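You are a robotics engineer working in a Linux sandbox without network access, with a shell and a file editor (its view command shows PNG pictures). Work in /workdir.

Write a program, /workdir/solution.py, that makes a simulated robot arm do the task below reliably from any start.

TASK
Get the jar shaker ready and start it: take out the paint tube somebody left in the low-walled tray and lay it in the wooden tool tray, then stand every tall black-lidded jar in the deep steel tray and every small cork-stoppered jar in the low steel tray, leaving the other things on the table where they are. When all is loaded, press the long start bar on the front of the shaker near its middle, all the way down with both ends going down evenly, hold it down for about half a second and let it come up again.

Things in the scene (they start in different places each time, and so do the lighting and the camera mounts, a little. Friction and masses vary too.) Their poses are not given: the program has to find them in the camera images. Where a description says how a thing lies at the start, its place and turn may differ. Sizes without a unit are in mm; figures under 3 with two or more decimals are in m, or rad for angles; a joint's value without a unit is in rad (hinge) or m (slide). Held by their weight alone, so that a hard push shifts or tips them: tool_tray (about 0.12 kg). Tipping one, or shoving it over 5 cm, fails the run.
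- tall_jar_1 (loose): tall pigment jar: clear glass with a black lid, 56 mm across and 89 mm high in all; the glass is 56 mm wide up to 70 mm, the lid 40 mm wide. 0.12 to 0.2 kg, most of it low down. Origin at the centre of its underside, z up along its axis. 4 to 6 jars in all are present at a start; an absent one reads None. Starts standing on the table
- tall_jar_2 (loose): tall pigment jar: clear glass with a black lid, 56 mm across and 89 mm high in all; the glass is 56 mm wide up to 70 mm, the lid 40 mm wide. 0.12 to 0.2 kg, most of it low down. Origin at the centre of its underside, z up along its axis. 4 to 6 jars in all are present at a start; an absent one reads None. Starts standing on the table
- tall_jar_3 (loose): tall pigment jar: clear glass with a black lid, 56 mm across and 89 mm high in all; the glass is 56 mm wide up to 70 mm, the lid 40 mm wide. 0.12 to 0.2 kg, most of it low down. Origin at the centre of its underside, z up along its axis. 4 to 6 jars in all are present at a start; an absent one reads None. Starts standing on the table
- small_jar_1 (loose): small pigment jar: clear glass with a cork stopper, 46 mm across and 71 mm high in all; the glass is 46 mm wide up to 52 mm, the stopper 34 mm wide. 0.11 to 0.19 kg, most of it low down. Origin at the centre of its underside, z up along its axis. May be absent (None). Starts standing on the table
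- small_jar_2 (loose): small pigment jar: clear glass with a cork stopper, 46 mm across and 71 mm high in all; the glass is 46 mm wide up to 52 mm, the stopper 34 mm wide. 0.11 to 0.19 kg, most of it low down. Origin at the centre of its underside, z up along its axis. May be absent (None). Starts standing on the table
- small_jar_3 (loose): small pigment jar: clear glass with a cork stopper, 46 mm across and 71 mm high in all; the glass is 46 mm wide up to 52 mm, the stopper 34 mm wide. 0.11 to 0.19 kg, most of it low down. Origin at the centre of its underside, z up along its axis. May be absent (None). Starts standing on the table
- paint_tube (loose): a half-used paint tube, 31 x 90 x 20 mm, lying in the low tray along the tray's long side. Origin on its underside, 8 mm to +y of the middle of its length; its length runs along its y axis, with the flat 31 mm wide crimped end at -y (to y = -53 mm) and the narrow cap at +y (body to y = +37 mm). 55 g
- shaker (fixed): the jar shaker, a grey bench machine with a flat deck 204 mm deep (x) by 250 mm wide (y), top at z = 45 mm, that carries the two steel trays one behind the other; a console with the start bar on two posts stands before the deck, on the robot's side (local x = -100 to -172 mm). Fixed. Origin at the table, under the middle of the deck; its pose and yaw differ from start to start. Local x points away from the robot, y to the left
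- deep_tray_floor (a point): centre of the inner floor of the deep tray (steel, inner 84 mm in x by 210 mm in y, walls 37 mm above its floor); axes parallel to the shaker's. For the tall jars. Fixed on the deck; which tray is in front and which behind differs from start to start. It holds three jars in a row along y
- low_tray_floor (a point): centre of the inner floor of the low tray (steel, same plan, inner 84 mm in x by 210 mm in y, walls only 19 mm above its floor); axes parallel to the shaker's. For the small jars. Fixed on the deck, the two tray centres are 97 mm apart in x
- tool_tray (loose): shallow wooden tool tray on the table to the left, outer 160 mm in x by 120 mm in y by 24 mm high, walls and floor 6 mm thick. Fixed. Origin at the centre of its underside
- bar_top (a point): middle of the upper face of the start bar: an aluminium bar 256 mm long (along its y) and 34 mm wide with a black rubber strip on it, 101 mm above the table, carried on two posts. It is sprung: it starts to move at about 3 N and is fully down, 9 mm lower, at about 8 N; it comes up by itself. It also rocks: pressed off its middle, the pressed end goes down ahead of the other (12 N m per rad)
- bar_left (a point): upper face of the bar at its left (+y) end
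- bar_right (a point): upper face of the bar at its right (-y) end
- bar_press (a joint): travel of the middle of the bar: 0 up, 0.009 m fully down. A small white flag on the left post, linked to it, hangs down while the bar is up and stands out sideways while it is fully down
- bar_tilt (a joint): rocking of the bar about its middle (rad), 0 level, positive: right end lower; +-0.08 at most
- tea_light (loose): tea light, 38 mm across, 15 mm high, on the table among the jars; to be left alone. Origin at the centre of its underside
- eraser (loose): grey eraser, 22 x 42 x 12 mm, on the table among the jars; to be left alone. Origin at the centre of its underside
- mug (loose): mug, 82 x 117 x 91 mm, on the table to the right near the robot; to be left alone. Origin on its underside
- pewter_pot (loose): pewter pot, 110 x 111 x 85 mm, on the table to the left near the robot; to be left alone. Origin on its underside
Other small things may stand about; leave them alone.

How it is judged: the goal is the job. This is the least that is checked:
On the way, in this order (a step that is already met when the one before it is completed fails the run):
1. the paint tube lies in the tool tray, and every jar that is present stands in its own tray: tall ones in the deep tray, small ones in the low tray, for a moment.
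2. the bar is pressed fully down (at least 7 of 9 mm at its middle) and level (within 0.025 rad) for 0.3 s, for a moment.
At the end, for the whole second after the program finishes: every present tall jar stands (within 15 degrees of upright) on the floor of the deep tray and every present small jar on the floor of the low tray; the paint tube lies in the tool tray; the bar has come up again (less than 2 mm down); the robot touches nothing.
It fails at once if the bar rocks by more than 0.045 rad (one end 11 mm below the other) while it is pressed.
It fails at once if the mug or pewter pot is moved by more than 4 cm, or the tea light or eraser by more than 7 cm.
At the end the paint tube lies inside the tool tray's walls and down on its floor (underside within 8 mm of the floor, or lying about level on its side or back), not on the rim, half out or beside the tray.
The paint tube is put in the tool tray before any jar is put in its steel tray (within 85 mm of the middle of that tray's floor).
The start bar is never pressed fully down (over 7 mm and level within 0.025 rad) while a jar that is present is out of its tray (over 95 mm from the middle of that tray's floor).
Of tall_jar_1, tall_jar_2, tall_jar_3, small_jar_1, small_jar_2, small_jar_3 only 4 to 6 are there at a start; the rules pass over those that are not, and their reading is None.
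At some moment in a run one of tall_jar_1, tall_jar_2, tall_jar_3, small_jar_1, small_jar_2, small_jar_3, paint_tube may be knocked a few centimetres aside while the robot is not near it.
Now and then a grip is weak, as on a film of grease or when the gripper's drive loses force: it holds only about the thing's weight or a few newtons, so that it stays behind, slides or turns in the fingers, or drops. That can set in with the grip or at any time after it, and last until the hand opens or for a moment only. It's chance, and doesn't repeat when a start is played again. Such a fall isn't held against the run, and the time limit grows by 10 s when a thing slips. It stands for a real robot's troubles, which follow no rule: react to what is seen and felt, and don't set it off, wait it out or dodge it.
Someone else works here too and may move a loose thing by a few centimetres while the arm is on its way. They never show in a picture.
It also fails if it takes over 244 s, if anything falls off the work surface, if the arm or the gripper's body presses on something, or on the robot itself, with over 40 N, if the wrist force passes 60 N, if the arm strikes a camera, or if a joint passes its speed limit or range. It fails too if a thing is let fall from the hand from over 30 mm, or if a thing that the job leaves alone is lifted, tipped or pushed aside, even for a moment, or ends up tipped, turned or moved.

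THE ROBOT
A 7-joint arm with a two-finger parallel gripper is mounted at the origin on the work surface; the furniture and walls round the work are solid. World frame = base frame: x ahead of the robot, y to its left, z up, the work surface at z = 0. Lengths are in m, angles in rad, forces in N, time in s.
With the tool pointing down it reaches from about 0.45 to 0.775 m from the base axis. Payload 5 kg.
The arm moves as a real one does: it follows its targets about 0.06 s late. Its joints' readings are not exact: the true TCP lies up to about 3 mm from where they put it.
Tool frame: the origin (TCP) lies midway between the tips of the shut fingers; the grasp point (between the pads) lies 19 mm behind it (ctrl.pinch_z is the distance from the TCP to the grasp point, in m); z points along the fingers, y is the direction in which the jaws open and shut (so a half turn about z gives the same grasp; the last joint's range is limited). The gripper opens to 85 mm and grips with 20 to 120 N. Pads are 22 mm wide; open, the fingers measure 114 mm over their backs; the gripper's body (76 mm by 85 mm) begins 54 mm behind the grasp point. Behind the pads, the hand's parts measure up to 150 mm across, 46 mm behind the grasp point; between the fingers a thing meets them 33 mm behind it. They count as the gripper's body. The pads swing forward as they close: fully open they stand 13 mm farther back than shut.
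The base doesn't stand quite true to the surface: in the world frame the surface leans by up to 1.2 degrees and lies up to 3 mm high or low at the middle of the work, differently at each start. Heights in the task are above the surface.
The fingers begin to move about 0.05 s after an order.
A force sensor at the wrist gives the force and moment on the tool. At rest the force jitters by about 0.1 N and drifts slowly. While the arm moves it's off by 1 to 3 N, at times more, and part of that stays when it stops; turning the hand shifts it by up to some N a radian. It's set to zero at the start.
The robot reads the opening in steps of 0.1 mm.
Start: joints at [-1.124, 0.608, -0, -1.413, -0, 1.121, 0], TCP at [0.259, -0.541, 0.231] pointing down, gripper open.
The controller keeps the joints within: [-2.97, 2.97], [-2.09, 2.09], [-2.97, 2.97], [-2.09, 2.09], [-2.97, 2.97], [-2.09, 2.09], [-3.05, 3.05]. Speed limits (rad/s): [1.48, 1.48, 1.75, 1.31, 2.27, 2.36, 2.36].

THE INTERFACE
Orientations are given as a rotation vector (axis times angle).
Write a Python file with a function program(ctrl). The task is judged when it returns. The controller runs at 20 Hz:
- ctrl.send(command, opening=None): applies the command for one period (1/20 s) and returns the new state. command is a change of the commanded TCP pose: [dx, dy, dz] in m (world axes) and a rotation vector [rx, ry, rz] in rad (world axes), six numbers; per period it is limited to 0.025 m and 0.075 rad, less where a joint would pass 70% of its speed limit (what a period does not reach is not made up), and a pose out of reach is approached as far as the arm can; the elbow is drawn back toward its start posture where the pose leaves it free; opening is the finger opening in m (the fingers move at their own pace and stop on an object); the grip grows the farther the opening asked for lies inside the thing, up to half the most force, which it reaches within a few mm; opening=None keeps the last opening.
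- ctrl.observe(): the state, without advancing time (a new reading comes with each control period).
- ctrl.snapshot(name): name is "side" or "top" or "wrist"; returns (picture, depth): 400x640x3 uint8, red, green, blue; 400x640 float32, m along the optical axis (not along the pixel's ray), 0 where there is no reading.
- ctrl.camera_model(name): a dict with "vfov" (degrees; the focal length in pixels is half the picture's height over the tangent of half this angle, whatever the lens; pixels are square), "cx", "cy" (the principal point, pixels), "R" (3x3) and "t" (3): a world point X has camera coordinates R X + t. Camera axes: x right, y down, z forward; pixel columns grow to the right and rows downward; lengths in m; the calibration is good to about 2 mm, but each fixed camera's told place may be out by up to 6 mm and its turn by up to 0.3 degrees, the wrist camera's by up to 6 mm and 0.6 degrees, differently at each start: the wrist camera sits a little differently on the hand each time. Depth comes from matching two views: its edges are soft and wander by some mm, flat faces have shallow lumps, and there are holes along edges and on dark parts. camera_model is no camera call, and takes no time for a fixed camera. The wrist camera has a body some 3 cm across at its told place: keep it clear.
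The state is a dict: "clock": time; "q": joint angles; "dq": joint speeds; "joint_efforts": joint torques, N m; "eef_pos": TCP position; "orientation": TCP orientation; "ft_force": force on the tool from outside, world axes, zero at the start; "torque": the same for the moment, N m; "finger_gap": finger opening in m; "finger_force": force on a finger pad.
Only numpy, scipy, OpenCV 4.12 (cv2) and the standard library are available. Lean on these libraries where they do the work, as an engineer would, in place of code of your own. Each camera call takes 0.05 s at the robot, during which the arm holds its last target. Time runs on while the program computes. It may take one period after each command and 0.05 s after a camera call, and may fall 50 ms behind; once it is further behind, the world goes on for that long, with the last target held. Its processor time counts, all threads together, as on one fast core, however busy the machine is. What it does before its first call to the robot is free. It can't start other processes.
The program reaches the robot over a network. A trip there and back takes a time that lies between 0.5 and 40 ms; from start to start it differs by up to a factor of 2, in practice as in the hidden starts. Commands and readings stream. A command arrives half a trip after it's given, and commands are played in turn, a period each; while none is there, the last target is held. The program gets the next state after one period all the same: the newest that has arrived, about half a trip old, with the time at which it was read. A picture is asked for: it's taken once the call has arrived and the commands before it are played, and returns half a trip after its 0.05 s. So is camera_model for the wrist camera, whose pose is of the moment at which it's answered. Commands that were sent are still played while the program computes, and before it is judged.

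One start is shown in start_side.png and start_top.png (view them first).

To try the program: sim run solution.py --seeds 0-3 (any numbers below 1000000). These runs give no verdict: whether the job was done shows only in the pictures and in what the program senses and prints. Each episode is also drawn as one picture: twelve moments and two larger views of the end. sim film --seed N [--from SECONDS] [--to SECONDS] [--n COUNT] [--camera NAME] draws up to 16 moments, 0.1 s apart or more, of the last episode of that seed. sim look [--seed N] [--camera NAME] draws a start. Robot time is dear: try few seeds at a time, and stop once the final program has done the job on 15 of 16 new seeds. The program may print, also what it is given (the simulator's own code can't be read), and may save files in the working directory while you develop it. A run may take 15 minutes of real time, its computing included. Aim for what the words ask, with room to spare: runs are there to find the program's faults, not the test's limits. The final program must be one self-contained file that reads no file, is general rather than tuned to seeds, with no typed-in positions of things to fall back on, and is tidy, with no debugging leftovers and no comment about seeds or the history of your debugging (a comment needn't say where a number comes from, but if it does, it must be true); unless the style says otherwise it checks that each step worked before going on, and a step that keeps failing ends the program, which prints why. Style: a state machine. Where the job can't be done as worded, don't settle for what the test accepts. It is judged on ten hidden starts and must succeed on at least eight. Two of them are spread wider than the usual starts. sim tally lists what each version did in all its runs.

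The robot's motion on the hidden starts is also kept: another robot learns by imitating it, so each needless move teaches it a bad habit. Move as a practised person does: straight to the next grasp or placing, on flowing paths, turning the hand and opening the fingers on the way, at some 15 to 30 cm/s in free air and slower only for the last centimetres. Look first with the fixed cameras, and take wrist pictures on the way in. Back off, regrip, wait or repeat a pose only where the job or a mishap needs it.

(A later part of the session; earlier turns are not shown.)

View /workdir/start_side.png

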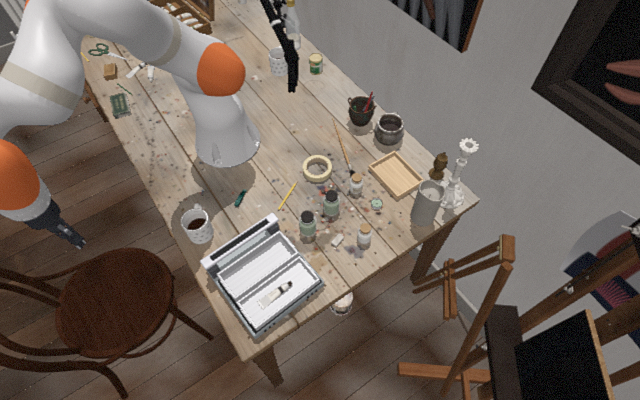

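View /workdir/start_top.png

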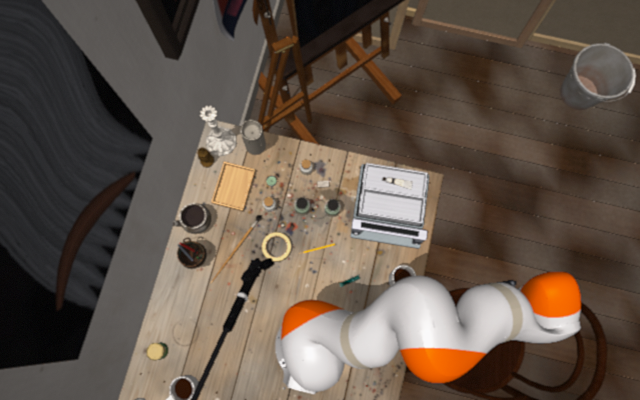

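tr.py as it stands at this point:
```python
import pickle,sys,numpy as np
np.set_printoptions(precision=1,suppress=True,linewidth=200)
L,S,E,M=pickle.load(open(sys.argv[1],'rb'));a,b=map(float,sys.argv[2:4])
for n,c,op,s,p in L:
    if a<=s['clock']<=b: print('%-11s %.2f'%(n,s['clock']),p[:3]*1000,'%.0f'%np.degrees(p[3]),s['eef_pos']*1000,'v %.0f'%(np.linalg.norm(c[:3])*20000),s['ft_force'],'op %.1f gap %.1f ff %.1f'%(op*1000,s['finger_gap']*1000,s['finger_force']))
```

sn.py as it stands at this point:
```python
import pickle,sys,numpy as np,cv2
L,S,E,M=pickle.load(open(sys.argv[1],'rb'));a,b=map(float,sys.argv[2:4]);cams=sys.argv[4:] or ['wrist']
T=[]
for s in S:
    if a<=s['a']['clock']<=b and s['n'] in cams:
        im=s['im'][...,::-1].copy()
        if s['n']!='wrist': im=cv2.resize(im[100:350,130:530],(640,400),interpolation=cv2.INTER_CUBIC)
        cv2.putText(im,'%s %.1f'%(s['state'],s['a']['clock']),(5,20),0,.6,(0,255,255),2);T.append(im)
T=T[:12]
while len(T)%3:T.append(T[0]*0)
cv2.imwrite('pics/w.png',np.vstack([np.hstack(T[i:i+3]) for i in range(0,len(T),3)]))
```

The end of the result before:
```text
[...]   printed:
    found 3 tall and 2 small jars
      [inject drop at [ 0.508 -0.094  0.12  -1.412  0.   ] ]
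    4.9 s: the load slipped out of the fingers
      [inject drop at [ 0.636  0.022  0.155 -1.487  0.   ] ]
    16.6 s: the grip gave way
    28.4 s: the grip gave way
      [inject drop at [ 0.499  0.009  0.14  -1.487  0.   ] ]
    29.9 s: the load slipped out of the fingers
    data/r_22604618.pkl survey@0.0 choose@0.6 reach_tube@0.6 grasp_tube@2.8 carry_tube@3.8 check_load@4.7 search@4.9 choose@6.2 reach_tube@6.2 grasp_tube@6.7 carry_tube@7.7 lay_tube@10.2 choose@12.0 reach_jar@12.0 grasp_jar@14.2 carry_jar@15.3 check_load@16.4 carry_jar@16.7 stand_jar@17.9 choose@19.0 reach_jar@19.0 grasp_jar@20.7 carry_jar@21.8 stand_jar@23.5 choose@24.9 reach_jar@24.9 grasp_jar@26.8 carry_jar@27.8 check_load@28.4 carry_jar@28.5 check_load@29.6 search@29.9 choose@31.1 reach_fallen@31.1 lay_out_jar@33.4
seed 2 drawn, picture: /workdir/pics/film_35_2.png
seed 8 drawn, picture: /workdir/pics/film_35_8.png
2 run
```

```bash
cd /workdir; python3 tr.py data/r_22604618.pkl 32.8 34; python3 tr.py data/r_22608710.pkl 44 46.2 | awk 'NR%2==0'; python3 tr.py data/r_22608710.pkl 26.5 27.3; python3 tr.py data/r_22604618.pkl 28 28.6;python3 sn.py data/r_22608710.pkl 35 56;cp pics/w.png pics/w0.png; python3 sn.py data/r_22604618.pkl 30 40; python3 -c "
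import cv2,numpy as np
r=lambda n:cv2.imread('pics/%s.png'%n)
cv2.imwrite('pics/w.png',np.vstack([r('w0'),r('w')]))"
```

View /workdir/pics/w.png

```text
reach_fallen 32.83 [491.2 -83.8  95.8] -92 [492.2 -83.7  97.7] v 150 [ 0.2 -0.7 -0.1] op 64.0 gap 64.0 ff 0.0
reach_fallen 32.88 [491.2 -83.8  88.2] -92 [492.1 -83.7  90.2] v 150 [ 0.7 -1.1  0.7] op 64.0 gap 64.0 ff 0.0
reach_fallen 32.93 [491.2 -83.8  80.7] -92 [492.  -83.7  82.7] v 139 [-0.1 -0.3 -0.7] op 64.0 gap 64.0 ff 0.0
reach_fallen 32.98 [491.2 -83.8  73.8] -92 [491.9 -83.7  75.6] v 108 [ 0.1 -0.3 -0.9] op 64.0 gap 64.0 ff 0.0
reach_fallen 33.03 [491.2 -83.8  68.4] -92 [491.7 -83.7  69.5] v 77 [ 0.5  0.5 -0.8] op 64.0 gap 64.0 ff 0.0
reach_fallen 33.08 [491.2 -83.8  64.5] -92 [491.7 -83.7  65.1] v 46 [ 0.1  1.  -1.4] op 64.0 gap 64.0 ff 0.0
reach_fallen 33.13 [491.2 -83.8  62.2] -92 [491.6 -83.7  62.1] v 15 [-0.4  0.9 -1.1] op 64.0 gap 64.0 ff 0.0
reach_fallen 33.18 [491.2 -83.8  61.5] -92 [491.6 -83.7  60.7] v 0 [ 0.3  0.7 -0.9] op 0.0 gap 64.0 ff 0.0
reach_fallen 33.23 [491.2 -83.8  61.5] -92 [491.6 -83.7  60.4] v 20 [-0.1  0.6 -1. ] op 0.0 gap 60.5 ff 0.0
reach_fallen 33.28 [491.2 -83.8  62.5] -92 [491.4 -83.7  61. ] v 20 [-21.6   1.8  14. ] op 0.0 gap 53.5 ff 11.2
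reach_fallen 33.33 [491.2 -83.8  63.5] -92 [489.9 -83.5  61.9] v 20 [-23.6   3.3  30.5] op 0.0 gap 48.4 ff 57.2
reach_fallen 33.38 [491.2 -83.8  64.5] -92 [489.9 -83.5  62.8] v 20 [-18.7   2.3  -4.8] op 0.0 gap 47.7 ff 62.5
reach_fallen 33.43 [491.2 -83.8  65.5] -92 [489.8 -83.4  63.4] v 20 [-16.4   0.5 -28.8] op 0.0 gap 47.3 ff 66.5
lay_out_jar 33.54 [491.2 -83.8  66.5] -92 [489.7 -83.4  64.4] v 38 [-13.    0.1 -33.2] op 0.0 gap 46.9 ff 63.5
lay_out_jar 33.59 [491.2 -83.8  68.3] -92 [489.9 -83.4  65.3] v 90 [-13.2   2.2 -38.2] op 0.0 gap 46.0 ff 69.1
lay_out_jar 33.64 [491.2 -83.8  63.8] -92 [489.9 -83.5  63.8] v 15 [-28.5   2.5  57.7] op 0.0 gap 46.1 ff 100.6
reach_fallen 44.08 [678.2 -21.4 116.8] -65 [677.3 -23.7 115. ] v 38 [ 1.  -0.8  0.3] op 58.0 gap 58.0 ff 0.0
reach_fallen 44.18 [680.8 -21.7 114.2] -58 [680.  -23.9 112.4] v 37 [ 0.3 -0.9 -0.2] op 58.0 gap 58.0 ff 0.0
reach_fallen 44.28 [683.4 -22.  111.6] -50 [682.6 -24.2 109.8] v 37 [-0.   0.7  0.7] op 58.0 gap 58.0 ff 0.0
reach_fallen 44.38 [686.  -22.3 108.9] -43 [685.3 -24.4 107.1] v 39 [0.3 0.5 0.3] op 58.0 gap 58.0 ff 0.0
reach_fallen 44.48 [688.7 -22.6 106. ] -36 [688.  -24.6 104.3] v 42 [-0.6  1.   0.6] op 58.0 gap 58.0 ff 0.0
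reach_fallen 44.58 [691.6 -22.9 102.8] -28 [690.8 -24.9 101.1] v 48 [-0.9  0.9 -0.4] op 58.0 gap 58.0 ff 0.0
reach_fallen 44.68 [694.8 -23.3  98.8] -21 [694.  -25.2  97.4] v 62 [-0.3  0.2  0.2] op 58.0 gap 58.0 ff 0.0
reach_fallen 44.78 [698.9 -23.7  93.2] -13 [697.9 -25.5  92.2] v 108 [0.2 0.3 1.5] op 58.0 gap 58.0 ff 0.0
reach_fallen 44.88 [704.5 -24.4  82.5] -8 [703.3 -26.   82.8] v 114 [ 0.1 -0.2  0.7] op 58.0 gap 58.0 ff 0.0
reach_fallen 44.98 [706.4 -24.6  73. ] -7 [706.  -26.1  72.2] v 91 [ 0.3 -1.1 -1.9] op 58.0 gap 58.0 ff 0.0
reach_fallen 45.08 [706.4 -24.6  62.4] -7 [706.3 -25.9  62.4] v 148 [0.5 0.2 1.1] op 58.0 gap 58.0 ff 0.0
reach_fallen 45.18 [706.4 -24.6  47.4] -7 [706.3 -25.6  48.2] v 151 [-0.4 -0.6 -0. ] op 58.0 gap 58.0 ff 0.0
reach_fallen 45.28 [706.4 -24.6  32.4] -7 [706.3 -25.3  33.1] v 139 [-0.8  0.8 -0. ] op 58.0 gap 58.0 ff 0.0
reach_fallen 45.38 [706.4 -24.6  20. ] -7 [706.2 -25.   19.8] v 77 [-0.4 -0.1 -1.9] op 58.0 gap 58.0 ff 0.0
reach_fallen 45.48 [706.4 -24.6  13.8] -7 [706.1 -24.9  12.3] v 16 [-0.6  0.5 -2.2] op 58.0 gap 58.0 ff 0.0
reach_fallen 45.58 [706.4 -24.6  13. ] -7 [706.2 -24.8  10.6] v 20 [-0.1  0.6 -0.6] op 0.0 gap 54.4 ff 0.5
reach_fallen 45.68 [706.4 -24.6  15. ] -7 [706.3 -24.6  12.3] v 20 [ 0.7  2.4 -1.6] op 0.0 gap 47.9 ff 56.6
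reach_fallen 45.78 [706.4 -24.6  16. ] -7 [706.4 -24.6  13.7] v 0 [1.1 2.6 0.1] op 58.0 gap 51.4 ff 1.3
reach_fallen 45.88 [706.4 -24.6  16.8] -7 [706.3 -24.9  14.2] v 44 [-0.3 -0.2 -1.3] op 58.0 gap 58.0 ff 0.0
reach_fallen 45.98 [706.4 -24.6  22.7] -7 [706.1 -25.   18.9] v 104 [ 0.2 -0.3 -1.2] op 58.0 gap 58.0 ff 0.0
reach_fallen 46.08 [706.4 -24.6  34.2] -7 [706.1 -25.2  29.2] v 104 [-0.6  0.4  0.5] op 58.0 gap 58.0 ff 0.0
reach_fallen 46.18 [706.4 -24.6  43.1] -7 [706.4 -25.4  39.4] v 44 [0.6 0.3 2. ] op 58.0 gap 58.0 ff 0.0
grasp_jar   26.51 [501.  212.6  28. ] -97 [500.9 212.   28.1] v 20 [-0.3 -0.4 -0.6] op 0.0 gap 47.4 ff 0.0
grasp_jar   26.56 [501.  212.6  29. ] -97 [501.  212.1  29.2] v 20 [-0.9 -1.  -2.9] op 0.0 gap 43.4 ff 61.1
grasp_jar   26.61 [501.  212.6  30. ] -97 [500.9 212.   30.1] v 20 [-0.  -0.3 -1.9] op 0.0 gap 43.4 ff 61.1
carry_jar   26.66 [501.  212.6  31. ] -97 [500.9 212.   31.2] v 39 [-0.  -0.2 -2.4] op 0.0 gap 43.4 ff 61.1
carry_jar   26.71 [501.  212.6  32.9] -97 [500.8 211.9  32.7] v 69 [-0.1 -0.4 -3.7] op 0.0 gap 43.4 ff 61.1
carry_jar   26.76 [501.  212.6  36.4] -97 [500.8 211.8  35.6] v 103 [ 0.1 -0.7 -3.6] op 0.0 gap 43.4 ff 61.1
carry_jar   26.81 [501.  212.6  41.5] -97 [500.7 211.7  40. ] v 137 [-1.1 -1.3 -2.8] op 0.0 gap 44.3 ff 31.7
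carry_jar   26.86 [501.  212.6  48.4] -97 [500.7 211.6  46.2] v 171 [-0.3 -0.7 -4. ] op 0.0 gap 44.5 ff 25.8
carry_jar   26.91 [501.  212.6  57. ] -97 [500.7 211.5  53.9] v 103 [-0.7 -0.3 -0.8] op 0.0 gap 44.5 ff 24.7
carry_jar   26.96 [501.  212.6  62.1] -97 [500.9 211.5  60.4] v 43 [-0.8 -0.8  0.7] op 0.0 gap 44.5 ff 24.6
carry_jar   27.01 [501.  212.6  64.2] -97 [501.1 211.5  64. ] v 0 [-0.5  0.4  0.4] op 0.0 gap 44.5 ff 24.6
check_load  27.06 [501.  212.6  64.2] -97 [501.1 211.5  64.9] v 0 [ 0.  -0.2 -1. ] op 0.0 gap 44.5 ff 24.6
carry_jar   27.18 [501.  212.6  64.2] -97 [500.8 211.3  64.8] v 27 [ 0.  -0.3 -3. ] op 0.0 gap 44.5 ff 24.6
carry_jar   27.23 [501.  212.6  65.6] -97 [500.7 211.3  65.6] v 44 [ 0.2 -0.8 -3.5] op 0.0 gap 44.5 ff 24.6
carry_jar   27.28 [501.  212.6  67.8] -97 [500.7 211.2  67.5] v 86 [ 0.3  0.1 -4.6] op 0.0 gap 44.5 ff 24.6
carry_jar   28.02 [484.3 154.7  41.9] -85 [484.5 154.7  38.3] v 142 [-0.7  0.8 -3.3] op 0.0 gap 42.2 ff 61.6
carry_jar   28.07 [484.3 154.7  49. ] -85 [484.5 154.7  44.7] v 177 [-1.2  0.  -2.7] op 0.0 gap 42.2 ff 61.6
carry_jar   28.12 [484.3 154.7  57.8] -85 [484.6 154.7  52.8] v 204 [-1.6  0.2 -3. ] op 0.0 gap 42.2 ff 61.6
carry_jar   28.17 [484.3 154.7  68. ] -85 [484.7 154.7  62.4] v 177 [-0.3  0.8  0.1] op 0.0 gap 42.2 ff 61.8
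carry_jar   28.22 [484.5 153.4  76.8] -85 [485.  154.   71.7] v 160 [-1.   2.   1.6] op 0.0 gap 43.2 ff 23.4
carry_jar   28.27 [484.9 149.6  83.8] -85 [485.5 151.5  79.5] v 96 [-0.3 -0.5  1.8] op 0.0 gap 43.6 ff 8.7
carry_jar   28.32 [485.1 147.3  88. ] -85 [485.9 148.5  84.9] v 40 [-0.6 -2.2  1.6] op 0.0 gap 41.7 ff 66.4
carry_jar   28.37 [485.2 146.3  89.8] -85 [486.2 146.9  87.7] v 0 [-0.  -0.8  0.3] op 0.0 gap 41.7 ff 66.4
check_load  28.42 [485.2 146.3  89.8] -85 [486.2 146.4  88.5] v 0 [-0.2  0.2 -0.8] op 0.0 gap 41.7 ff 66.4
carry_jar   28.53 [485.2 146.3  89.8] -85 [485.9 146.5  88.4] v 22 [-0.1  0.3 -2.2] op 0.0 gap 41.7 ff 66.4
carry_jar   28.58 [485.2 146.3  90.9] -85 [485.9 146.5  89. ] v 45 [-0.1  0.3 -2.8] op 0.0 gap 41.7 ff 66.4
```

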